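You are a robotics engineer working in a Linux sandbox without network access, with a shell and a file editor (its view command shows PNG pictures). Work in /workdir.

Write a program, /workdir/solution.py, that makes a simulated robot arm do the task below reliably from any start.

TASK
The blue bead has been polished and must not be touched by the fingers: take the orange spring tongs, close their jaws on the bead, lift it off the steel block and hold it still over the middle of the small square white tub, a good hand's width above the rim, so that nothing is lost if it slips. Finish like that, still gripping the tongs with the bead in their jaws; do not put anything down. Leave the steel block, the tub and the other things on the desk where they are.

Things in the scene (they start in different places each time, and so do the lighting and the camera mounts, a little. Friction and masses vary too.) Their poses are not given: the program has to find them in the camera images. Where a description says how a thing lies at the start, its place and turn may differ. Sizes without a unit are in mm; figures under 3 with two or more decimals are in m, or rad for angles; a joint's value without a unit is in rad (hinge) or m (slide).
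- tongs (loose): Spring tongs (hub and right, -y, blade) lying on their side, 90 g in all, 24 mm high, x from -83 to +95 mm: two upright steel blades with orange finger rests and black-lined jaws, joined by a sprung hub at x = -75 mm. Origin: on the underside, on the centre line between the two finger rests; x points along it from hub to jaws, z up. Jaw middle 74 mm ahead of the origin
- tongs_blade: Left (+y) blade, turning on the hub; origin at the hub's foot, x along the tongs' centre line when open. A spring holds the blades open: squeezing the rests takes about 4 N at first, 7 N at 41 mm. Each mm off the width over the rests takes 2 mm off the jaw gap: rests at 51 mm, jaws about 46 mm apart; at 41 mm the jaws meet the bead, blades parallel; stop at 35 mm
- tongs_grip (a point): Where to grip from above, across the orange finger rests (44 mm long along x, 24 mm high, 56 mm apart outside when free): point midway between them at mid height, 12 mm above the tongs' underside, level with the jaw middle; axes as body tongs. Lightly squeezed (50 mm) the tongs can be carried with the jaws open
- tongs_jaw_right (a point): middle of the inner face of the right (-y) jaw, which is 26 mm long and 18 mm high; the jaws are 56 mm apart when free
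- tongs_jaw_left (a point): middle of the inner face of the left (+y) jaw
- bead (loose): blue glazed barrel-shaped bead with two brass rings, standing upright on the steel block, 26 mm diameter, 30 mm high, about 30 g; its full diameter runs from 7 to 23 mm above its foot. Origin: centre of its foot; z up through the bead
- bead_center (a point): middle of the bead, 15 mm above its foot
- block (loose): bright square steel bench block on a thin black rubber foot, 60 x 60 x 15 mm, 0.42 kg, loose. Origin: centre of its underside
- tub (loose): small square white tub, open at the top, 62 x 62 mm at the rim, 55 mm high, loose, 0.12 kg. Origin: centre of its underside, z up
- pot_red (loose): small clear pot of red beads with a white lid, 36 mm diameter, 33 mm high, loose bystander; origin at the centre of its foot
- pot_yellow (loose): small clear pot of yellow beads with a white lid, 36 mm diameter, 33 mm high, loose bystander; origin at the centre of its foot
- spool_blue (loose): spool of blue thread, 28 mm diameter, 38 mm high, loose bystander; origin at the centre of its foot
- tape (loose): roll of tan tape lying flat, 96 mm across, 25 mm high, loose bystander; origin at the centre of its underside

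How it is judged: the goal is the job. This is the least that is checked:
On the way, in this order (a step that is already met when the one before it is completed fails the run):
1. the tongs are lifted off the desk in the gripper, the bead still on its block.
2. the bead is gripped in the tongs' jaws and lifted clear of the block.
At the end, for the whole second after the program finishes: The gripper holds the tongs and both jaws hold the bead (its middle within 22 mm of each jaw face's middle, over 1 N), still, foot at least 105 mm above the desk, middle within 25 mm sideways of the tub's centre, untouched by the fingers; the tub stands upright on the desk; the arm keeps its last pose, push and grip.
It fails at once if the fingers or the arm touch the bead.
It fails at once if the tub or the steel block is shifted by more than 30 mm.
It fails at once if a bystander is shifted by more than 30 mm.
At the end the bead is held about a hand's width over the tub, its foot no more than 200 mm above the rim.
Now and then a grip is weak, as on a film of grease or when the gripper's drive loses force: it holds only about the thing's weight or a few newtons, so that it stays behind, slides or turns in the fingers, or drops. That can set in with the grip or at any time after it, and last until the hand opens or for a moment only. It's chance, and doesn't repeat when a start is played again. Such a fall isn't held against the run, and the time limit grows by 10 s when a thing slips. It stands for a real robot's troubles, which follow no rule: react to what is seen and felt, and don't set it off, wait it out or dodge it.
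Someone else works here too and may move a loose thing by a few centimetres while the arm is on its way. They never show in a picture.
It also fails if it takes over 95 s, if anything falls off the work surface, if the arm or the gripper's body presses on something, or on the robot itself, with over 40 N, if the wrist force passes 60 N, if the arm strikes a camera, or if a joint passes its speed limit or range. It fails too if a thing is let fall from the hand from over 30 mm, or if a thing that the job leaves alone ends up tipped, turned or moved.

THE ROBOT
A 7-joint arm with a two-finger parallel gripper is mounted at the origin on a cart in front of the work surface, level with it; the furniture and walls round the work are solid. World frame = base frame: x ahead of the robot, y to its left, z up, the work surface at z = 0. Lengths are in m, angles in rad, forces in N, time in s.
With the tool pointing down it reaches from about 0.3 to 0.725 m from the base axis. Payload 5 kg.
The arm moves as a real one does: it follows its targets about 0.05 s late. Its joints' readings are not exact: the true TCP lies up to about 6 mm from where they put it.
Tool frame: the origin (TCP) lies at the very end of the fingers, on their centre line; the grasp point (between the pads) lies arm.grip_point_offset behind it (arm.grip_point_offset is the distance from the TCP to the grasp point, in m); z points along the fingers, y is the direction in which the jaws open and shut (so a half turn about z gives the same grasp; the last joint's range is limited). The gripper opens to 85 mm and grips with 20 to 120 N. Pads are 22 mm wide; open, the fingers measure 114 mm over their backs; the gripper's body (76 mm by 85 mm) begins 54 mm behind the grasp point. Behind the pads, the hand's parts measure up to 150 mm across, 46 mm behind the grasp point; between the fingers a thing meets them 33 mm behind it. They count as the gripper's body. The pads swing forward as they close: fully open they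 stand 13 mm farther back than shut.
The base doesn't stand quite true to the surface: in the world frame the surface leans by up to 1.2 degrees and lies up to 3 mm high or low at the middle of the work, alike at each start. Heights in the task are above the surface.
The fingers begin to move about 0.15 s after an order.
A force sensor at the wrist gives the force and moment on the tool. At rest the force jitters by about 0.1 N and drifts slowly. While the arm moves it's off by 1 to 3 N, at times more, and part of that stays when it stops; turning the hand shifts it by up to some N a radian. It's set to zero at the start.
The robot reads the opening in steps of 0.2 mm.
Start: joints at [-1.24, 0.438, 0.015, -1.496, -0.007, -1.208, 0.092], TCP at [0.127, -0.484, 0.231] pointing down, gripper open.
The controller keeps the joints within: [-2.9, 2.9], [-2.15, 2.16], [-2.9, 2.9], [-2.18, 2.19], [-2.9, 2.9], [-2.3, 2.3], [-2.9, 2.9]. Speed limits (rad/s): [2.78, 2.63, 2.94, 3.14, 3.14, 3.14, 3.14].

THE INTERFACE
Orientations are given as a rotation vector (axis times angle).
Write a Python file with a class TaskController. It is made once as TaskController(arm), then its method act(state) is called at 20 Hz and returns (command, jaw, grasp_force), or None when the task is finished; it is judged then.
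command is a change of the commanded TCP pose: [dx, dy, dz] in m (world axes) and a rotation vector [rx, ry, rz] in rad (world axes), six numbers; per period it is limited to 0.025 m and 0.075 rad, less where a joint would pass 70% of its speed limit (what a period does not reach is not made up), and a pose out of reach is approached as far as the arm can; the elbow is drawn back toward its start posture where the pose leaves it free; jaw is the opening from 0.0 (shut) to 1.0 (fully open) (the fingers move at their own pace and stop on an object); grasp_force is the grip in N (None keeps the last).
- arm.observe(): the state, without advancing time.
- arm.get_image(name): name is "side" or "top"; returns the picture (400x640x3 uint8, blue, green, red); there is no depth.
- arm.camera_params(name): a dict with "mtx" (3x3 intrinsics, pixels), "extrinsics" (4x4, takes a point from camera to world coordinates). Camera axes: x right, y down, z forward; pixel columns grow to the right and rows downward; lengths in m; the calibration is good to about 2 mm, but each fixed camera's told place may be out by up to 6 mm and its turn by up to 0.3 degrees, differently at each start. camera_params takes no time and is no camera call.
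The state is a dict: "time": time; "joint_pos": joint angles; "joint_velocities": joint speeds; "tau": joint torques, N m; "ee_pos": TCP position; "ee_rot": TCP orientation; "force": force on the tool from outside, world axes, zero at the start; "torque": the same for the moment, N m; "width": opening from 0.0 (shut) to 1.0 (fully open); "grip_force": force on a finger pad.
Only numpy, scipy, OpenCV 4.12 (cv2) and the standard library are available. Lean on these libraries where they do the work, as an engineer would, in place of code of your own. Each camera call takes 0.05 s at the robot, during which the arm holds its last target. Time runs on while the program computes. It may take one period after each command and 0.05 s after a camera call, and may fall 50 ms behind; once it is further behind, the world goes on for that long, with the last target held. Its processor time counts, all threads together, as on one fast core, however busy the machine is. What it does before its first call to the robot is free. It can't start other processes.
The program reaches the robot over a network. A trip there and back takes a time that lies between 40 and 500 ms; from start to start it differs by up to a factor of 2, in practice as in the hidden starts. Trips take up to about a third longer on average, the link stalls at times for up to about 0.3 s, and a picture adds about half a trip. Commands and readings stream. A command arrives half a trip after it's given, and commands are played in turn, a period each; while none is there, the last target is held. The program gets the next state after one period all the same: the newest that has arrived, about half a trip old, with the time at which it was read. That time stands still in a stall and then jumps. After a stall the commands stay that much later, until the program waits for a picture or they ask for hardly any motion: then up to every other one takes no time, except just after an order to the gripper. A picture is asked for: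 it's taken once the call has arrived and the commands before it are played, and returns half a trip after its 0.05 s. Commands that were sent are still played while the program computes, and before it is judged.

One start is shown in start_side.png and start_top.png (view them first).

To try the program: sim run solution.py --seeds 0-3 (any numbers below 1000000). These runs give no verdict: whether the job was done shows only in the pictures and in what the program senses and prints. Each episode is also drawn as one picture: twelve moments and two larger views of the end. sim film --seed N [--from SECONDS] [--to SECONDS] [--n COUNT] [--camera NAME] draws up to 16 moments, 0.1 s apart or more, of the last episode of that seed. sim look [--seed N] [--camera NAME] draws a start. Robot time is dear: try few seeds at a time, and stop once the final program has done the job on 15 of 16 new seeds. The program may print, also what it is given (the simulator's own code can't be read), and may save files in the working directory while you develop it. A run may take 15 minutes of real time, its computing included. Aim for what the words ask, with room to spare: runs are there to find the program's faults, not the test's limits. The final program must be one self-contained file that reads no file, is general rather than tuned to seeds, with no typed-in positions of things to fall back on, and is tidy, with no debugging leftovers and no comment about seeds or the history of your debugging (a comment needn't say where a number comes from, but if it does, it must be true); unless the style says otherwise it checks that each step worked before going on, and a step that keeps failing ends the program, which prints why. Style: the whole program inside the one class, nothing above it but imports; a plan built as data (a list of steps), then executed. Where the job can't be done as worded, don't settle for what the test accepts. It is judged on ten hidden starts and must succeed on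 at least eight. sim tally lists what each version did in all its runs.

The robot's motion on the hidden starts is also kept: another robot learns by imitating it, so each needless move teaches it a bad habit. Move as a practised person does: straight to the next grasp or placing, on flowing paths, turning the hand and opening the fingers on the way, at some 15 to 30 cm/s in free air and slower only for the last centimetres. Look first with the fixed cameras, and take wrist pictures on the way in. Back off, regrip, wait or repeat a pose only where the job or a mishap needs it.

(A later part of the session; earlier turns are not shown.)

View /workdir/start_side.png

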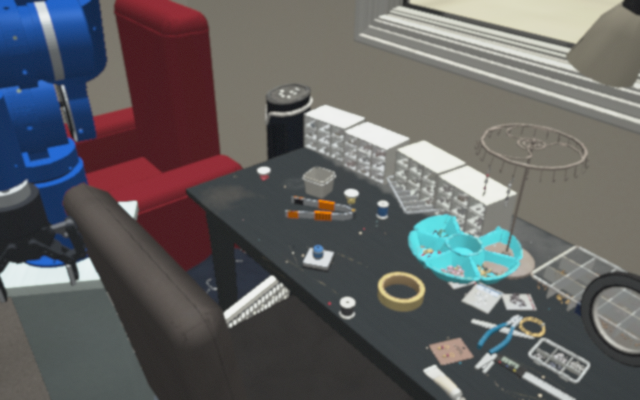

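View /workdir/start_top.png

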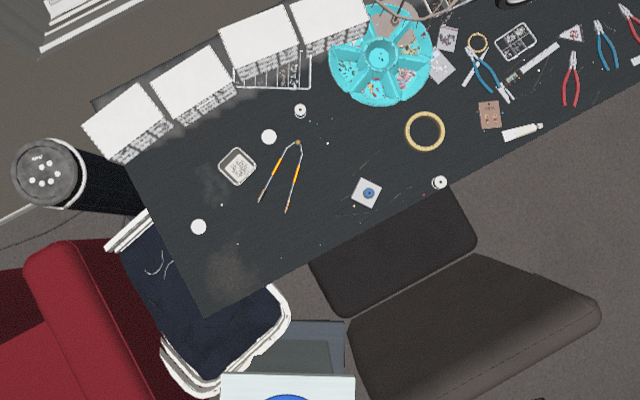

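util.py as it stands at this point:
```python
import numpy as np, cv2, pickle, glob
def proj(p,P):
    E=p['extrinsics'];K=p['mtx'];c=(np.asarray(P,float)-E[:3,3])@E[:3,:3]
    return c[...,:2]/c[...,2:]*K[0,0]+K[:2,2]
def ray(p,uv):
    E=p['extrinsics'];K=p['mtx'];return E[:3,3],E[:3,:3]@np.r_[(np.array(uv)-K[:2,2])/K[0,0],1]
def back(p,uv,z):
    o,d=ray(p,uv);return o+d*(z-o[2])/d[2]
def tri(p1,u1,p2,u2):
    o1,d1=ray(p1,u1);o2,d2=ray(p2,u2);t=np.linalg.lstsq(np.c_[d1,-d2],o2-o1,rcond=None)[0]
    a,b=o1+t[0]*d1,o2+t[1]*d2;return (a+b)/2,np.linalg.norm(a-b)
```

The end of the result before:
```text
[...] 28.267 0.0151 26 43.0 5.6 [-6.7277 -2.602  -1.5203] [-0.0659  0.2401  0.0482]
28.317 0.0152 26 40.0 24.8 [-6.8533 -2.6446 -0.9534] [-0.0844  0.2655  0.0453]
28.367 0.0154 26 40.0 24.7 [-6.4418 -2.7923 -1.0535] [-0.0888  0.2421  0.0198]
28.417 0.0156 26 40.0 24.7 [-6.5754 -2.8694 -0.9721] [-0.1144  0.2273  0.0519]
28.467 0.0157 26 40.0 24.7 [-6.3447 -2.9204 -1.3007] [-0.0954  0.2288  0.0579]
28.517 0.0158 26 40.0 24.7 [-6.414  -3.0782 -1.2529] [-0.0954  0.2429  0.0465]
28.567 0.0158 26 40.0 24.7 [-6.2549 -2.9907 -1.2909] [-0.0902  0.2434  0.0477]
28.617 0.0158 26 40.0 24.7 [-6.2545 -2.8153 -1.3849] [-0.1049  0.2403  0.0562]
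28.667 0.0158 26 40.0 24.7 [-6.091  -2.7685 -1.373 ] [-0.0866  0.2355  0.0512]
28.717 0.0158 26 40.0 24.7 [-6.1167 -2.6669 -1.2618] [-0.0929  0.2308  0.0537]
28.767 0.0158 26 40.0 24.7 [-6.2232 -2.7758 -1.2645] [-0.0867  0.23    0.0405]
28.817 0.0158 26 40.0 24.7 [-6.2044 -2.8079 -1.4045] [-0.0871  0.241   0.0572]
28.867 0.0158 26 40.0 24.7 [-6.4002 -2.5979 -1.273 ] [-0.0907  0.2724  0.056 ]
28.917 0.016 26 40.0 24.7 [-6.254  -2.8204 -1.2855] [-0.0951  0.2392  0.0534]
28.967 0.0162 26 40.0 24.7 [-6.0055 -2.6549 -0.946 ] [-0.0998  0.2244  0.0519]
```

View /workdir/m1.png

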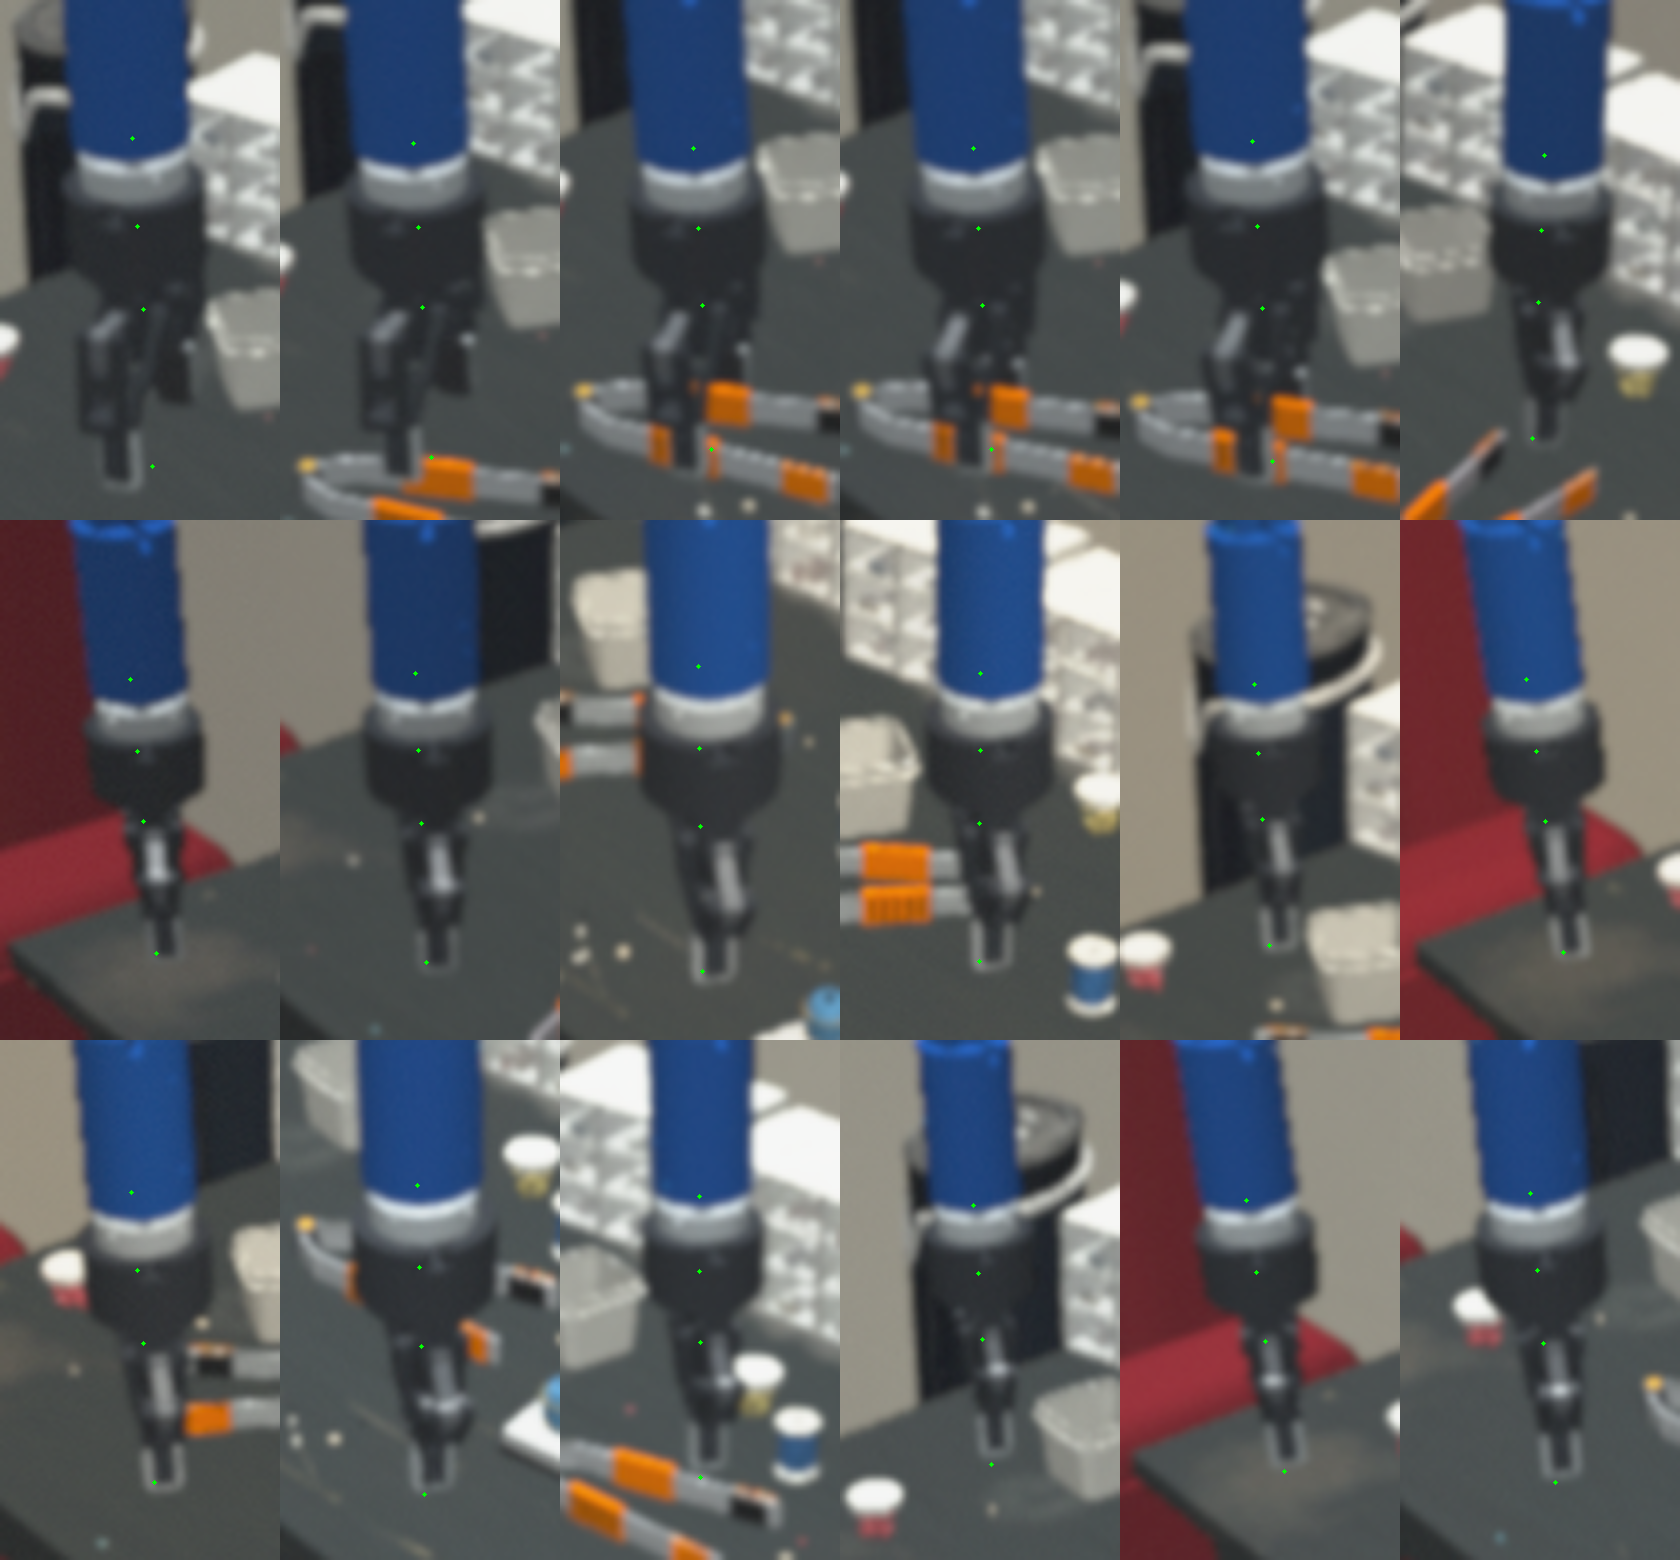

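```bash
cd /workdir; cat > solution.py <<'E'
import itertools

import cv2
import numpy as np
from scipy.interpolate import BSpline
from scipy.ndimage import uniform_filter1d
from scipy.optimize import least_squares
from scipy.spatial import cKDTree
from scipy.spatial.transform import Rotation


class TaskController:
    """Takes the tongs, pinches the bead with them and holds it over the tub.

    Both cameras survey the desk. From then on the arm hides the work from the top camera, so
    each grasp is aimed with one side picture, in which the robot's own wrist ties that camera
    to the arm. A pose is (x, y, z, yaw) with the tool pointing down; units are m, rad, N and s.
    """

    # The work cell
    PERIOD = 0.05
    DESK_PLANE = (0.0044, -0.019, -0.008)   # z = a + b x + c y as the arm reads it, measured by touch
    CHAIR_CLEARANCE = 0.335                 # TCP height that passes over the chair back
    REACH = (0.33, 0.71)
    WRIST_RANGE = 2.6
    WRIST_RADIUS, WRIST_HEIGHT = 0.0295, 0.206   # the blue wrist tube, and its lower edge over the TCP
    BLUR = {"top": 0.55, "side": 1.1}       # pixels

    # The things
    JAW_AHEAD, JAW_HEIGHT, HUB_BEHIND = 0.074, 0.012, 0.075
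    FREE_WIDTH, PARALLEL_WIDTH = 0.056, 0.041
    BEAD_MIDDLE, BLOCK_HEIGHT, TUB_HEIGHT = 0.015, 0.015, 0.055

    # The handling
    FULL_OPENING, APPROACH_WIDTH, CARRY_WIDTH, PINCH_WIDTH = 0.085, 0.078, 0.051, 0.030
    GRIP_FORCE = 28.0
    FINGERTIP_GAP = 0.004                   # fingertips over the desk when the tongs are gripped
    BLADE_GAP = 0.005                       # tongs over the bead's support when the bead is pinched
    TONGS_HOVER, BEAD_HOVER = 0.06, 0.078   # TCP over the desk for the aiming pictures
    HAND_WIDTH = 0.10                       # bead's foot over the tub's rim at the end
    TRAVEL_SPEED, CLOSING_SPEED = 0.28, 0.12
    MAX_FAILURES, TIME_LIMIT = 3, 90.0

    def __init__(self, arm):
        cv2.setNumThreads(1)
        self.arm = arm
        self.cameras = {name: self.load_camera(name) for name in ("top", "side")}
        self.corners = np.array(list(itertools.product((0, 1), repeat=3)), bool)[:, ::-1]
        self.state = self.pose = self.home = None
        self.opening = self.FULL_OPENING
        self.scene_known = False            # the survey still describes the desk
        self.holding = False                # the tongs are in the hand
        self.grip_sound = True              # and have not slipped in it
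        self.pinching = False               # the bead is in their jaws
        self.program = self.execute()

    def act(self, state):
        self.state = state
        command = next(self.program, None)
        if command is None:
            return None
        return command, self.opening / self.FULL_OPENING, self.GRIP_FORCE

    # ------------------------------------------------------------------ the plan

    def build_plan(self):
        """The steps that are left, given what is known and held."""
        regrip = self.holding and not self.grip_sound
        fetch = regrip or not self.holding
        at_home = np.allclose(self.pose, self.home)
        steps = [
            ("lay the tongs down", self.lay_tongs_down, regrip),
            ("clear the cameras' view", self.withdraw, not self.scene_known and not at_home),
            ("survey the desk", self.survey, not self.scene_known),
            ("reach for the tongs", self.reach_for_tongs, fetch),
            ("aim at the tongs", self.aim_at_tongs, fetch),
            ("grip the tongs", self.grip_tongs, fetch),
            ("carry the tongs to the bead", self.carry_to_bead, True),
            ("aim at the bead", self.aim_at_bead, True),
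            ("pinch the bead", self.pinch_bead, True),
            ("carry the bead to the tub", self.carry_to_tub, True),
            ("centre the bead over the tub", self.centre_over_tub, True),
        ]
        return [(name, step) for name, step, needed in steps if needed]

    def execute(self):
        """Runs the plan. A step whose check fails raises RuntimeError, and the rest is planned anew."""
        self.pose = self.measured_pose()
        self.home = self.pose.copy()
        failures = {}
        plan = self.build_plan()
        while plan:
            name, step = plan.pop(0)
            try:
                yield from step() or ()
            except RuntimeError as fault:
                print(f"{self.state['time']:.1f} s: could not {name}: {fault}")
                failures[name] = failures.get(name, 0) + 1
                if failures[name] >= self.MAX_FAILURES or self.state["time"] > self.TIME_LIMIT:
                    print(f"Giving up: '{name}' keeps failing.")
                    return
                plan = self.build_plan()
        print(f"{self.state['time']:.1f} s: the bead is held over the tub.")

    # ------------------------------------------------------------------ the steps

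    def survey(self):
        """Finds the tongs, bead, tub and obstacles from above and lines the side camera up with them."""
        top, side = self.picture("top"), self.picture("side")
        middle = self.on_desk((np.mean(self.REACH), 0.0))
        self.bead, match = self.locate("top", self.blue(top), self.bead_model,
                                       [middle + (0, 0, self.BLOCK_HEIGHT)], 0.42, (0, 1))
        if match < 0.6:
            raise RuntimeError("the bead is not to be seen")
        self.tub, block = self.find_tub_and_block(top)
        if np.hypot(*(self.bead - self.tub)[:2]) < 0.03:
            raise RuntimeError("the bead lies in the tub, where the tongs cannot get it")
        on_block = np.hypot(*(self.bead - block)[:2]) < 0.036
        self.support = self.BLOCK_HEIGHT if on_block else 0.0
        self.bead = self.rest_on("top", self.bead, self.support, self.BEAD_MIDDLE)
        if not self.holding:
            starts = [np.r_[middle, turn] for turn in np.arange(0, 2 * np.pi, np.pi / 12)]
            tongs, match = self.locate("top", self.orange(top), self.tongs_model, starts, 0.42, (0, 1, 3))
            if match < 0.6:
                raise RuntimeError("the tongs are not to be seen lying flat")
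            self.tongs = self.rest_on("top", tongs, 0.0, 2 * self.JAW_HEIGHT)
        self.map_obstacles(top, block if on_block else self.bead)

        seen, match = self.locate("side", self.blue(side), self.bead_model, [self.bead], 0.02, (0, 1))
        if match > 0.6:
            self.cameras["side"]["centre"] += self.project("side", seen) - self.project("side", self.bead)
        self.bead_patch = self.cut_patch(side, self.bead_model(self.bead), 2)
        self.tub_patch = self.cut_patch(side, self.tub_model(self.tub), 2)
        self.scene_known = True

    def reach_for_tongs(self):
        yaws = [self.tongs[3] + turns * np.pi for turns in range(-4, 4)]
        yaws = [yaw for yaw in yaws if self.pose_cost(self.tongs[:2], yaw, reach=False) == 0]
        yaw = min(yaws, key=lambda yaw: 0.5 * abs(yaw - self.pose[3])
                  + self.plan_turns(np.r_[self.tongs[:3], yaw], yaw - self.tongs[3])[0])
        self.flip = yaw - self.tongs[3]     # tool yaw less the tongs' heading: a number of half turns
        yield from self.travel(np.r_[self.on_desk(self.tongs, self.TONGS_HOVER), yaw], self.APPROACH_WIDTH)

    def aim_at_tongs(self):
        image = self.look()
        others = self.finger_model() + self.tub_model(self.tub)
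        starts = [self.tongs + (0, 0, 0, turn) for turn in np.arange(-0.75, 0.76, 0.15)]
        tongs, match = self.locate("side", self.orange(image), self.tongs_model, starts, 0.07, (0, 1, 3), others)
        if match < 0.8:
            self.scene_known = False
            raise RuntimeError("the tongs are not where they were")
        self.tongs = self.rest_on("side", tongs, 0.0, self.JAW_HEIGHT)

    def grip_tongs(self):
        height = self.FINGERTIP_GAP - self.setback(self.CARRY_WIDTH)
        self.pickup = np.r_[self.on_desk(self.tongs, height), self.tongs[3] + self.flip]
        yield from self.lower(self.pickup)
        yield from self.squeeze(self.CARRY_WIDTH, lambda: self.width() < self.CARRY_WIDTH + 0.001)
        if self.state["grip_force"] < 1.5:
            yield from self.let_go()
            raise RuntimeError("the fingers closed on nothing")
        self.holding = self.grip_sound = True
        self.seat = np.zeros(3)             # the tongs in the hand: slide ahead, slide up, pitch

    def carry_to_bead(self):
        yaw = self.plan_turns(self.pose, self.flip)[1]
        hover = self.hand_pose_for(self.bead, yaw)
        hover[2] = self.on_desk(hover, self.BEAD_HOVER)[2]
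        yield from self.travel(hover, self.CARRY_WIDTH)

    def aim_at_bead(self):
        image = self.look()
        yield from self.check_grip()
        if not self.find_seat(image) or abs(self.seat[0]) > 0.012 or abs(self.seat[1]) > 0.007 \
                or abs(self.seat[2]) > 0.09:
            self.grip_sound = False
            raise RuntimeError("the tongs have slipped in the fingers")
        guess = self.follow(image, self.bead_patch, self.bead, self.BEAD_MIDDLE)[0]
        others = self.finger_model() + self.held_tongs_model(self.seat) + self.tub_model(self.tub)
        bead, match = self.locate("side", self.blue(image), self.bead_model, [guess], 0.01, (0, 1), others)
        if match < 0.8:
            self.scene_known = False
            raise RuntimeError("the bead is not where it was")
        self.bead = self.rest_on("side", bead, self.support, self.BEAD_MIDDLE)

    def pinch_bead(self):
        yaw = self.plan_turns(self.pose, self.flip, turn_cost=3.0)[1]
        jaws = self.bead + (0, 0, self.BLADE_GAP + self.JAW_HEIGHT)
        yield from self.lower(self.hand_pose_for(jaws, yaw))
        yield from self.squeeze(self.PINCH_WIDTH, lambda: self.state["grip_force"] > 0.6 * self.GRIP_FORCE)
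        self.pinching = True
        yield from self.check_grip()

    def carry_to_tub(self):
        yaws = self.pose[3] + np.arange(-3.2, 3.21, 0.1)
        yaw = yaws[np.argmin(abs(yaws - self.pose[3]) + self.tub_cost(yaws, self.flip))]
        goal = self.hand_pose_for(self.holding_point(), yaw)
        rise = goal[2] - self.pose[2]
        yield from self.glide([self.above(self.pose, 0.4 * rise), self.above(self.pose, 0.9 * rise), goal],
                              self.TRAVEL_SPEED)

    def centre_over_tub(self):
        for _ in range(4):
            image = self.look()
            yield from self.check_grip()
            if not self.find_seat(image):
                self.grip_sound = self.scene_known = False
                raise RuntimeError("the tongs have slipped in the fingers")
            goal = self.hand_pose_for(self.holding_point(), self.pose[3])
            error = goal - self.pose
            if np.hypot(*error[:2]) < 0.008 and abs(error[2]) < 0.02:
                return
            yield from self.glide([goal], self.CLOSING_SPEED)
        self.grip_sound = self.scene_known = False
        raise RuntimeError("the bead does not stay over the tub")

    def lay_tongs_down(self):
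        """Puts the tongs back where they lay, which levels them, so that they can be gripped afresh."""
        yield from self.travel(self.above(self.pickup, self.BEAD_HOVER), self.opening)
        yield from self.glide([self.above(self.pickup, 0.003)], self.CLOSING_SPEED / 2, watch=False)
        yield from self.let_go()

    def withdraw(self):
        """Goes back over the chair, from where both cameras see the whole desk."""
        height = self.CHAIR_CLEARANCE + (0.04 if self.holding else 0.0)
        lookout = np.r_[self.home[:2], height, self.home[3]]
        halfway = self.keep_out((self.pose + lookout) / 2)
        yield from self.glide([self.above(self.pose, 0.1), np.r_[self.pose[:2], height, self.pose[3]],
                               np.r_[halfway[:2], height, halfway[3]], lookout], self.TRAVEL_SPEED)

    # ------------------------------------------------------------------ the grip

    def width(self):
        return self.state["width"] * self.FULL_OPENING

    @staticmethod
    def setback(width):
        """How far the fingertips stand behind the TCP at this opening."""
        return 0.013 * (width / 0.085) ** 2.4

    def squeeze(self, width, done):
        """Closes the fingers gently, and waits until the readings show it."""
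        for self.opening in np.linspace(self.opening, width, 8)[1:]:
            yield np.zeros(6)
        for _ in range(30):
            if done():
                return
            yield np.zeros(6)

    def let_go(self):
        self.holding = self.pinching = False
        yield from self.squeeze(self.APPROACH_WIDTH, lambda: self.width() > self.FREE_WIDTH + 0.006)

    def check_grip(self):
        """Feels whether the tongs are still in the fingers, and the bead in the tongs."""
        if not self.holding:
            return
        if self.state["grip_force"] < 1.0 or self.width() < 0.032:
            self.scene_known &= not self.pinching
            yield from self.let_go()
            raise RuntimeError("the tongs have slipped out of the fingers")
        if self.pinching and not 0.0365 < self.width() < 0.047:
            self.pinching = self.scene_known = False
            self.grip_sound = self.width() < self.PARALLEL_WIDTH
            self.opening = self.CARRY_WIDTH
            raise RuntimeError("the bead is not in the jaws")

    def held_frame(self, pose, seat):
        """Rotation and origin of the tongs when the hand at this pose holds them in this seat."""
        heading = Rotation.from_euler("z", pose[3] - self.flip).as_matrix()
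        pitch = Rotation.from_euler("y", seat[2]).as_matrix()
        grip_height = self.setback(self.width()) - self.FINGERTIP_GAP + self.JAW_HEIGHT
        grip = pose[:3] + heading @ (seat[0], 0.0, seat[1] + grip_height)
        rotation = heading @ pitch
        return rotation, grip - rotation[:, 2] * self.JAW_HEIGHT

    def hand_pose_for(self, point, yaw):
        """The pose that puts the middle of the jaws at this point."""
        rotation, origin = self.held_frame(np.r_[0.0, 0.0, 0.0, yaw], self.seat)
        return np.r_[point[:3] - origin - rotation @ (self.JAW_AHEAD, 0.0, self.JAW_HEIGHT), yaw]

    def holding_point(self):
        return self.tub + (0, 0, self.TUB_HEIGHT + self.HAND_WIDTH + self.BEAD_MIDDLE)

    # ------------------------------------------------------------------ choosing how to turn the hand

    def pose_cost(self, xy, yaw, reach=True):
        """Zero where the arm reaches the pose and its last joint stays in range, large elsewhere."""
        radius = np.hypot(xy[..., 0], xy[..., 1])
        last_joint = np.arctan2(xy[..., 1], xy[..., 0]) - yaw + 0.15
        outside = abs(radius - np.clip(radius, *self.REACH)) if reach else 0.0
        return 100.0 * (abs(last_joint) > self.WRIST_RANGE) + 500.0 * outside

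    def jaw_cost(self, point, yaws, flip):
        """Hand positions that put the jaws at a point, and their costs; the side camera must see the tongs."""
        ahead = np.c_[np.cos(yaws - flip), np.sin(yaws - flip)]
        hand = point[:2] - self.JAW_AHEAD * ahead
        view = point[:2] - self.cameras["side"]["position"][:2]
        end_on = abs(ahead @ view) / np.linalg.norm(view)
        return hand, self.pose_cost(hand, yaws) + 15.0 * np.maximum(end_on - 0.6, 0.0)

    def tub_cost(self, yaws, flip):
        return self.jaw_cost(self.tub, yaws, flip)[1]

    def plan_turns(self, start, flip, turn_cost=1.0):
        """Cost and yaw of the best way to put the jaws round the bead: little turning, much room."""
        yaws = start[3] + np.arange(-4.0, 4.01, 0.1)
        hand, cost = self.jaw_cost(self.bead, yaws, flip)
        turns = abs(yaws[:, None] - yaws)
        cost += turn_cost * abs(yaws - start[3]) + (turns + self.tub_cost(yaws, flip)).min(1)

        outline = self.footprint(hand, yaws - flip)
        room = np.minimum(self.obstacles.query(outline)[0],
                          np.linalg.norm(outline - self.tub[:2], axis=-1) - 0.04).min(1)
        cost += 60.0 * np.maximum(0.035 - room, 0.0) + 1500.0 * np.maximum(0.012 - room, 0.0)
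        for share in (0.2, 0.4, 0.6, 0.8):
            sweep = self.footprint(start[:2] + share * (hand - start[:2]),
                                   start[3] + share * (yaws - start[3]) - flip)
            cost += 200.0 * np.maximum(0.02 - self.furniture.query(sweep)[0].min(1), 0.0)
        return cost.min(), yaws[cost.argmin()]

    @staticmethod
    def footprint(origins, headings):
        """Points round the tongs and the fingers on them, for each origin and heading."""
        half = np.array([-83, -68 + 12j, -50 + 22j, -25 + 25j, -12 + 42j, 12 + 42j, 25 + 28j,
                         50 + 29j, 72 + 31j, 95 + 32j, 0, 50]) / 1000
        points = np.exp(1j * headings)[:, None] * np.r_[half, half.conj()]
        return origins[:, None] + np.stack([points.real, points.imag], -1)

    # ------------------------------------------------------------------ motion

    def measured_pose(self):
        x_axis = Rotation.from_rotvec(self.state["ee_rot"]).as_matrix()[:, 0]
        near = 0.0 if self.pose is None else self.pose[3]
        yaw = near + (np.arctan2(x_axis[1], x_axis[0]) - near + np.pi) % (2 * np.pi) - np.pi
        return np.r_[self.state["ee_pos"], yaw]

    def on_desk(self, point, height=0.0):
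        return np.array([point[0], point[1], np.dot(self.DESK_PLANE, (1, point[0], point[1])) + height])

    @staticmethod
    def above(pose, height):
        return pose + (0, 0, height, 0)

    @staticmethod
    def keep_out(pose):
        """Bends a waypoint away from the robot's own base."""
        return np.r_[pose[:2] * max(1.0, 0.47 / np.hypot(*pose[:2])), pose[2:]]

    def travel(self, goal, opening):
        """Free-air move: over the chair back when coming from behind it, else in a low arc."""
        start, span = self.pose, goal - self.pose
        if np.hypot(*(start - self.home)[:2]) < 0.1:
            height = max(self.CHAIR_CLEARANCE, start[2])
            via = [self.keep_out(start + span * way / np.hypot(*span[:2])) for way in (0.0, 0.08, 0.38)]
            via = [np.r_[pose[:2], height, pose[3]] for pose in via] + [self.above(goal, 0.06)]
        elif np.hypot(*span[:2]) < 0.02 and abs(span[3]) < 0.2:
            via = []
        else:
            via = [self.above(start, max(goal[2] + lift - start[2], 0.0)) for lift in (-0.02, 0.02)]
            via.append(self.above(goal, 0.02))
        yield from self.glide(via + [goal], self.TRAVEL_SPEED, opening)

    def lower(self, goal):
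        """Lines up with the goal in the upper part of the way, and ends straight down on it."""
        drop = self.pose[2] - goal[2]
        try:
            yield from self.glide([self.above(goal, drop), self.above(goal, 0.7 * drop),
                                   self.above(goal, 0.4 * drop), goal], self.CLOSING_SPEED)
        except RuntimeError:
            yield from self.glide([self.above(self.pose, 0.04)], self.CLOSING_SPEED, watch=False)
            raise

    def glide(self, waypoints, speed, opening=None, watch=True):
        """Follows a spline shaped by the waypoints, feeling the grip and the wrist force on the way."""
        control = np.array([self.pose] + waypoints)
        degree = min(3, len(control) - 1)
        knots = np.r_[np.zeros(degree), np.linspace(0, 1, len(control) - degree + 1), np.ones(degree)]
        path = BSpline(knots, control, degree)(np.linspace(0, 1, 400))
        pieces = np.linalg.norm(np.diff(path, axis=0) * (1, 1, 1, 0.22), axis=1) + 1e-9
        way = np.cumsum(pieces) - pieces / 2
        speeds = np.minimum(speed, np.sqrt(np.minimum(4.0 * way, 2.8 * (pieces.sum() - way)) * speed))
        times = np.r_[0, np.cumsum(pieces / speeds)]
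        ticks = np.arange(-self.PERIOD, times[-1] + 3 * self.PERIOD, self.PERIOD)
        poses = np.column_stack([np.interp(ticks, times, column) for column in path.T])
        poses = uniform_filter1d(poses, 5, axis=0, mode="nearest")
        if opening is not None:
            self.opening = opening
        calm = self.state["force"]
        for pose in poses:
            change, self.pose = pose - self.pose, pose
            yield np.r_[change[:3], 0.0, 0.0, change[3]]
            if watch:
                yield from self.check_grip()
                if np.linalg.norm(self.state["force"] - calm) > 22.0:
                    self.scene_known = False
                    raise RuntimeError("the hand has met something")

    # ------------------------------------------------------------------ cameras

    def load_camera(self, name):
        params = self.arm.camera_params(name)
        matrix, extrinsics = np.array(params["mtx"], float), np.array(params["extrinsics"], float)
        return {"focal": np.diag(matrix)[:2], "centre": matrix[:2, 2].copy(),
                "rotation": extrinsics[:3, :3], "position": extrinsics[:3, 3]}

    def picture(self, name):
        image = self.arm.get_image(name).astype(np.float32)
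        self.state = self.arm.observe()
        return image

    def project(self, name, points):
        camera = self.cameras[name]
        local = (np.asarray(points)[..., :3] - camera["position"]) @ camera["rotation"]
        return local[..., :2] / local[..., 2:] * camera["focal"] + camera["centre"]

    def back_project(self, name, pixel, z):
        camera = self.cameras[name]
        ray = camera["rotation"] @ np.r_[(pixel - camera["centre"]) / camera["focal"], 1.0]
        return camera["position"] + ray * (z - camera["position"][2]) / ray[2]

    def rest_on(self, name, pose, support, seen_at):
        """Slides a thing along the line of sight to its point at height seen_at, until it is on its support."""
        pixel, pose = self.project(name, pose[:3] + (0, 0, seen_at)), pose.copy()
        for _ in range(2):
            z = self.on_desk(pose, support)[2]
            pose[:3] = self.back_project(name, pixel, z + seen_at) - (0, 0, seen_at)
        return pose

    def look(self):
        """Takes a side picture, ties the camera to the arm by the wrist in it, and follows the tub."""
        image = self.picture("side")
        self.seen_pose = self.measured_pose()
        wrist = self.seen_pose[:3] + (0, 0, self.WRIST_HEIGHT)
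        shift = self.wrist_shift(image, wrist)
        if shift is not None:
            def corrected(point):
                return self.back_project("side", self.project("side", point) - shift, point[2])
            drift = corrected(self.bead) - self.bead
            self.tongs[:3], self.bead, self.tub = corrected(self.tongs[:3]), self.bead + drift, self.tub + drift
            self.obstacles = cKDTree(self.obstacles.data + drift[:2])
            self.cameras["side"]["centre"] += shift
        tub, match = self.follow(image, self.tub_patch, self.tub, self.TUB_HEIGHT / 2)
        if match > 0.7:
            self.tub = tub
        return image

    def wrist_shift(self, image, wrist):
        """Pixels by which the lower end of the wrist tube appears off its place, or None if it is not seen."""
        tube = [(self.ring(wrist, self.WRIST_RADIUS, (0.0, 0.08)), 1.0, 1.0)]
        u, v = self.project("side", wrist).round().astype(int)
        if v < 16:
            return None
        window = (u - 26, v - 16, 52, 38)
        tint = self.crop(image[..., 0] - image[..., 1], window)
        seen = np.clip(tint / max(0.8 * np.percentile(tint, 85), 20.0), 0.0, 1.0)

        def drawn(shift):
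            return np.minimum(self.render("side", tube, window, shift) / 0.8, 1.0)
        shift = self.refine(lambda shift: (drawn(shift) - seen).ravel(), np.zeros(2), np.full(2, 0.5))
        return shift if self.likeness(drawn(shift), seen) > 0.9 else None

    # ------------------------------------------------------------------ finding things

    @staticmethod
    def orange(image):
        blue, green, red = cv2.split(image)
        return np.clip(np.minimum(red - green, green - blue) / 100.0, 0.0, 1.1)

    @staticmethod
    def blue(image):
        """High on the bead's sky blue, low on turquoise and on the arm's deeper blue."""
        blue, green, red = cv2.split(image)
        low, high = green - red, blue - green
        return np.clip((np.minimum(low, high) - 0.4 * abs(low - high)) / 50.0, 0.0, 1.1)

    def plan_view(self, image, height):
        """What stands out from the dark desk, as a map at this height, and the xy of the map's cells."""
        x, y = np.meshgrid(np.arange(0.25, 0.92, 0.002), np.arange(-0.42, 0.52, 0.002), indexing="ij")
        z = self.DESK_PLANE[0] + self.DESK_PLANE[1] * x + self.DESK_PLANE[2] * y + height
        pixels = self.project("top", np.dstack([x, y, z])).astype(np.float32)
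        value = cv2.remap(image.max(2), pixels, None, cv2.INTER_LINEAR)
        return value, value > np.median(value) + 40, np.dstack([x, y])

    def find_tub_and_block(self, image):
        """The two bright squares of about 60 mm; the block's top is the plainer one."""
        value, bright, cells = self.plan_view(image, self.TUB_HEIGHT)
        solid = cv2.morphologyEx(bright.astype(np.float32), cv2.MORPH_CLOSE, np.ones((3, 3)))
        scores = np.zeros_like(solid)
        for degrees in range(0, 90, 15):
            inner, outer = np.zeros((2, 61, 61), np.float32)
            for kernel, side in ((inner, 30), (outer, 37)):
                cv2.fillConvexPoly(kernel, cv2.boxPoints(((30, 30), (side, side), degrees)).round().astype(int), 1)
            border = outer - inner
            scores = np.maximum(scores, cv2.filter2D(solid, -1, inner / inner.sum() - border / border.sum()))
        scores[np.linalg.norm(cells, axis=2) > self.REACH[1] + 0.1] = 0.0
        squares = []
        for _ in range(2):
            row, column = np.unravel_index(scores.argmax(), scores.shape)
            if scores[row, column] < 0.55:
                raise RuntimeError("the tub and the block are not both to be seen")
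            disc = np.linalg.norm(cells - cells[row, column], axis=2)
            shades = value[disc < 0.027]
            plainness = np.mean(abs(shades - np.percentile(shades, 70)) < 8)
            squares.append((plainness, self.on_desk(cells[row, column])))
            scores[disc < 0.05] = 0.0
        tub, block = (point for _, point in sorted(squares, key=lambda square: square[0]))
        block = self.rest_on("top", block + (0, 0, self.TUB_HEIGHT - self.BLOCK_HEIGHT), 0.0, self.BLOCK_HEIGHT)
        return tub, block

    def map_obstacles(self, image, stand):
        """Maps all on the desk but the tongs, the tub and the bead's stand; the largest things count as tall."""
        _, bright, cells = self.plan_view(image, 0.025)
        bright &= np.linalg.norm(cells - stand[:2], axis=2) > (0.047 if self.support else 0.02)
        bright &= np.linalg.norm(cells - self.tub[:2], axis=2) > 0.05
        bright = cv2.morphologyEx(bright.astype(np.uint8), cv2.MORPH_OPEN, np.ones((3, 3)))
        _, labels, stats, _ = cv2.connectedComponentsWithStats(bright)
        edge = cv2.morphologyEx(bright, cv2.MORPH_GRADIENT, np.ones((3, 3))) & bright > 0
        area = stats[labels, cv2.CC_STAT_AREA] * 0.002 ** 2
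        if not self.holding:
            along = (cells - self.tongs[:2]) @ (1, 1j) * np.exp(-1j * self.tongs[3])
            edge &= (abs(along.real - 0.006) > 0.095) | (abs(along.imag) > 0.04)
        far_away = [[9.0, 9.0]]
        self.obstacles = cKDTree(np.r_[cells[edge & (area > 0.012 ** 2)], far_away])
        self.furniture = cKDTree(np.r_[cells[edge & (area > 0.1 ** 2)], far_away])

    def cut_patch(self, image, parts, margin):
        """A thing's look in the side picture, and where the patch lies relative to its model."""
        window = self.window("side", parts, margin)
        return self.crop(image, window), np.array(window[:2]) - self.project("side", parts[0][0][0]), parts

    def follow(self, image, patch, point, seen_at):
        """Where a thing has gone since its patch was cut, and how well it matches there."""
        template, offset, parts = patch
        expected = self.project("side", parts[0][0][0] + point - parts[0][0][0] * 0) * 0
        return point, 0.0

    def find_seat(self, image):
        """Measures how the tongs sit in the hand; False if they cannot be made out."""
        feature, fingers = self.orange(image), self.finger_model()
        window = self.window("side", self.held_tongs_model(self.seat), 25)
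        seen = self.crop(feature, window)

        def drawn(seat):
            return self.render("side", self.held_tongs_model(seat) + fingers, window)

        def settle(seat):
            seat = self.refine(lambda seat: self.mismatch(drawn(seat), seen), seat, np.array([1e-3, 1e-3, 0.015]))
            return self.likeness(drawn(seat), seen), seat
        match, seat = settle(self.seat)
        if match < 0.9:
            starts = itertools.product((-0.008, 0.0, 0.008), (-0.012, -0.006, 0.0), np.arange(-0.9, 1.21, 0.15))
            match, seat = settle(np.array(max(starts, key=lambda seat: self.likeness(drawn(seat), seen))))
        if match > 0.8:
            self.seat = seat
        return match > 0.8

    def locate(self, name, feature, model, starts, radius, free, others=()):
        """Slides each start pose's drawing over the feature picture, then fits the best one's free coordinates."""
        hiding = [(points, 0.0, 0.0) for points, _, _ in others]
        found = []
        for start in starts:
            parts = model(start)
            left, top, columns, rows = window = self.window(name, parts, 6)
            drawing = self.render(name, parts, window)
            kernel = drawing - cv2.GaussianBlur(drawing, (0, 0), 4.0)
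            pixel = self.project(name, start)
            span = int(np.linalg.norm(self.project(name, start[:3] + (radius, 0, 0)) - pixel)) + 1
            area = self.crop(feature, (left - span, top - span, columns + 2 * span, rows + 2 * span))
            scores = cv2.matchTemplate(area, kernel / np.linalg.norm(kernel), cv2.TM_CCORR)
            _, score, _, place = cv2.minMaxLoc(scores)
            found.append((score, np.r_[self.back_project(name, pixel + place - span, start[2]), start[3:]]))
        fits = []
        for _, pose in sorted(found, key=lambda item: -item[0])[:2]:
            window = self.window(name, model(pose), 5)
            seen = self.crop(feature, window)

            def drawn(values, pose=pose, window=window):
                pose[list(free)] = values
                return self.render(name, model(pose) + hiding, window)
            steps = np.array([1e-3, 1.5e-3, 1e-3, 0.015])[list(free)]
            values = self.refine(lambda values: self.mismatch(drawn(values), seen), pose[list(free)], steps)
            fits.append((self.likeness(drawn(values), seen), pose))
        match, pose = max(fits, key=lambda fit: fit[0])
        return pose, match

    @staticmethod
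    def refine(residual, start, steps):
        """Least squares, with differences wide enough to see past the drawing's pixels."""
        def jacobian(values):
            return np.column_stack([(residual(values + step) - residual(values - step)) / (2 * step.sum())
                                    for step in np.diag(steps)])
        start = np.array(start, float)
        return start + least_squares(lambda change: residual(start + change), np.zeros(len(start)),
                                     lambda change: jacobian(start + change), x_scale=4 * steps,
                                     ftol=3e-3, max_nfev=10).x

    @staticmethod
    def mismatch(drawing, seen):
        gain = np.clip(np.vdot(drawing, seen) / (np.vdot(drawing, drawing) + 1e-6), 0.6, 1.6)
        return (gain * drawing - seen).ravel()

    @staticmethod
    def likeness(drawing, seen):
        """Correlation of a drawing with the picture in and close round it."""
        near = cv2.dilate(drawing, np.ones((5, 5))) > 0.1
        return np.vdot(drawing, seen) / (np.linalg.norm(drawing) * np.linalg.norm(seen[near]) + 1e-6)

    # ------------------------------------------------------------------ models of things, and their drawing
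    # A model is a list of upright convex parts: (points, with the upper face in their second half;
    # feature value of the sides; feature value of the upper face).

    def box(self, low, high):
        return np.where(self.corners, high, low) / 1000

    @staticmethod
    def ring(centre, radii, heights, corners=16):
        angles = np.linspace(0, 2 * np.pi, corners, endpoint=False)
        return centre + np.vstack([np.c_[radius * np.cos(angles), radius * np.sin(angles), np.full(corners, z)]
                                   for radius, z in zip(np.broadcast_to(radii, len(heights)), heights)])

    def tongs_parts(self, rotation, origin, width):
        blade = [(self.box((-22, 14, 0), (22, 20.5, 24)), 0.8, 1.15),      # finger rest
                 (self.box((61, 17, 3), (87, 19, 21)), 0.8, 0.8),          # orange back of the jaw
                 (self.box((61, 13, 3), (87, 17, 21)), 0.0, 0.0),          # jaw
                 (self.box((22, 15, 3), (61, 17, 21)), 0.0, 0.0),
                 (self.box((-55, 15, 3), (-22, 17, 21)), 0.0, 0.0)]
        hub = np.array([-self.HUB_BEHIND, 0.0, 0.0])
        spread = Rotation.from_euler("z", (width - self.PARALLEL_WIDTH) / (2 * self.HUB_BEHIND)).as_matrix()
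        parts = [(self.box((-79, -4, 0), (-71, 4, 24)), 0.0, 0.55)]        # brass hub
        for points, sides, face in blade:
            points = (points - hub) @ spread.T + hub
            parts += [(points, sides, face), (points * (1, -1, 1), sides, face)]
        return [(points @ rotation.T + origin, sides, face) for points, sides, face in parts]

    def tongs_model(self, pose):
        return self.tongs_parts(Rotation.from_euler("z", pose[3]).as_matrix(), pose[:3], self.FREE_WIDTH)

    def held_tongs_model(self, seat):
        return self.tongs_parts(*self.held_frame(self.seen_pose, seat), self.width())

    def bead_model(self, foot):
        return [(self.ring(foot, (0.0105, 0.012, 0.012, 0.0105), (0.0, 0.007, 0.023, 0.03), 12), 0.55, 1.0)]

    def tub_model(self, foot):
        return [(self.ring(foot, (0.026, 0.034), (0.0, self.TUB_HEIGHT)), 0.0, 0.0)]

    def finger_model(self):
        half = 500 * self.width()
        finger = [self.box((-11, half, 0), (11, half + 8, 38)), self.box((-15, half + 2, 30), (15, half + 20, 80))]
        rotation = Rotation.from_euler("z", self.seen_pose[3]).as_matrix()
        tips = self.seen_pose[:3] + (0, 0, self.setback(self.width()))
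        return [(points * (1, side, 1) @ rotation.T + tips, 0.0, 0.0) for points in finger for side in (1, -1)]

    def window(self, name, parts, margin):
        """(left, top, columns, rows) of the pixels round a model."""
        pixels = self.project(name, np.vstack([part[0] for part in parts]))
        low, high = np.floor(pixels.min(0)).astype(int) - margin, np.ceil(pixels.max(0)).astype(int) + margin
        return tuple(int(n) for n in (*low, *(high - low + 1)))

    @staticmethod
    def crop(image, window):
        left, top, columns, rows = window
        return cv2.warpAffine(image, np.float32([[1, 0, -left], [0, 1, -top]]), (columns, rows),
                              flags=cv2.INTER_NEAREST)

    def render(self, name, parts, window, shift=0.0):
        """Draws the parts, far ones first, as the camera would show them in the window."""
        left, top, columns, rows = window
        canvas = np.zeros((4 * rows, 4 * columns), np.uint8)
        eye = self.cameras[name]["position"]
        for points, sides, face in sorted(parts, key=lambda part: -np.hypot(*(part[0].mean(0) - eye)[:2])):
            pixels = (4 * (self.project(name, points) + shift - (left, top)) + 1.5) * 16
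            pixels = pixels.round().astype(np.int32)
            cv2.fillConvexPoly(canvas, cv2.convexHull(pixels), 200 * sides, shift=4)
            if face != sides:
                cv2.fillConvexPoly(canvas, cv2.convexHull(pixels[len(pixels) // 2:]), 200 * face, shift=4)
        drawing = cv2.resize(canvas, (columns, rows), interpolation=cv2.INTER_AREA).astype(np.float32) / 200
        return cv2.GaussianBlur(drawing, (0, 0), self.BLUR[name])
E
python3 - <<'E'
s=open('/workdir/solution.py').read()
a=s.index("    def cut_patch(");b=s.index("    def find_seat(")
s=s[:a]+'''    def cut_patch(self, image, model, foot):
        """A thing's look in the side picture, and where the patch lies relative to its foot."""
        window = self.window("side", model(foot), 2)
        return self.crop(image, window), window[:2] - self.project("side", foot)

    def follow(self, image, patch, foot):
        """Where a thing stands now, within some centimetres of this foot, and how well its patch matches."""
        template, offset = patch
        span = np.array([28, 18])
        corner = (self.project("side", foot) + offset).round().astype(int) - span
        area = self.crop(image, (*corner, *(template.shape[1::-1] + 2 * span)))
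        scores = cv2.matchTemplate(area, template, cv2.TM_CCOEFF_NORMED)
        _, match, _, place = cv2.minMaxLoc(cv2.resize(scores, None, fx=5, fy=5, interpolation=cv2.INTER_CUBIC))
        pixel = corner + (np.array(place) - 2) / 5 - offset
        return self.rest_on("side", self.back_project("side", pixel, foot[2]),
                            foot[2] - self.on_desk(foot)[2], 0.0), match

'''+s[b:]
s=s.replace("self.cut_patch(side, self.bead_model(self.bead), 2)","self.cut_patch(side, self.bead_model, self.bead)").replace("self.cut_patch(side, self.tub_model(self.tub), 2)","self.cut_patch(side, self.tub_model, self.tub)")
s=s.replace("self.bead_patch, self.bead, self.BEAD_MIDDLE)","self.bead_patch, self.bead)").replace("self.tub_patch, self.tub, self.TUB_HEIGHT / 2)","self.tub_patch, self.tub)")
open('/workdir/solution.py','w').write(s)
E
cat > off.py <<'E'
from util import *
import time, solution
from scipy.spatial.transform import Rotation as R
np.set_printoptions(suppress=True,precision=4,linewidth=200)
class Arm:
    def __init__(s,r): s.r=r;s.p=r
    def camera_params(s,n): return s.p[n+'p']
    def get_image(s,n): return s.r[n]
    def observe(s): return s.r['st']
def vis(c,name,feat,parts,m=8,k=6):
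    w=c.window(name,parts,m);a=c.crop(feat,w);b=c.render(name,parts,w)
    im=np.hstack([a,b,.5+(a-b)]);return cv2.resize((np.clip(im,0,1)*255).astype(np.uint8),None,fx=k,fy=k,interpolation=0)
def stack(L,f='m1.png'):
    W=max(x.shape[1] for x in L);cv2.imwrite(f,np.vstack([np.pad(x,((0,0),(0,W-x.shape[1]))) for x in L]))
def mk(r):
    arm=Arm(r);c=solution.TaskController(arm);c.state=r['st'];c.pose=c.measured_pose();c.home=c.pose.copy();return arm,c
E
cat > t1.py <<'E'
from off import *
V=[]
for f in ['data/e1_2.pkl']+sorted(glob.glob('data/e2_*')):
    d=pickle.load(open(f,'rb'));r=d['pics'][0];arm,c=mk(r);c0=c.cameras['side']['centre'].copy()
    t=time.process_time();c.survey();print(f,'t',time.process_time()-t,c.tongs,c.bead,c.tub,c.cameras['side']['centre']-c0)
    side=r['side'].astype('f4');top=r['top'].astype('f4')
    p,m=c.locate('side',c.orange(side),c.tongs_model,[c.tongs],.02,(0,1,3));print('  side tongs',p-c.tongs,m)
    if len(V)<4:V+=[vis(c,'top',c.orange(top),c.tongs_model(c.tongs)),vis(c,'side',c.orange(side),c.tongs_model(p)),np.hstack([vis(c,'side',c.blue(side),c.bead_model(c.bead))])]
    for r in d['pics'][1:]:
        arm.r=r;t=time.process_time();im=c.look();print('  ',r['tag'],c.cameras['side']['centre']-c0,c.tub,round(time.process_time()-t,3))
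        if r['tag'] in('grip','lift','overbead','atbead','closed','up'):
            c.flip=0;c.seat=np.zeros(3);t=time.process_time();print('      seat',c.find_seat(im),c.seat,time.process_time()-t)
            if r['tag'] in('lift','up'):V.append(vis(c,'side',c.orange(im),c.held_tongs_model(c.seat)+c.finger_model(),4))
stack(V[:7])
E
python3 t1.py
```

View /workdir/m1.png

```text
Traceback (most recent call last):
  File "/workdir/t1.py", line 5, in <module>
    t=time.process_time();c.survey();print(f,'t',time.process_time()-t,c.tongs,c.bead,c.tub,c.cameras['side']['centre']-c0)
                          ~~~~~~~~^^
  File "/workdir/solution.py", line 115, in survey
    self.tub, block = self.find_tub_and_block(top)
                      ~~~~~~~~~~~~~~~~~~~~~~~^^^^^
  File "/workdir/solution.py", line 501, in find_tub_and_block
    raise RuntimeError("the tub and the block are not both to be seen")
RuntimeError: the tub and the block are not both to be seen
```

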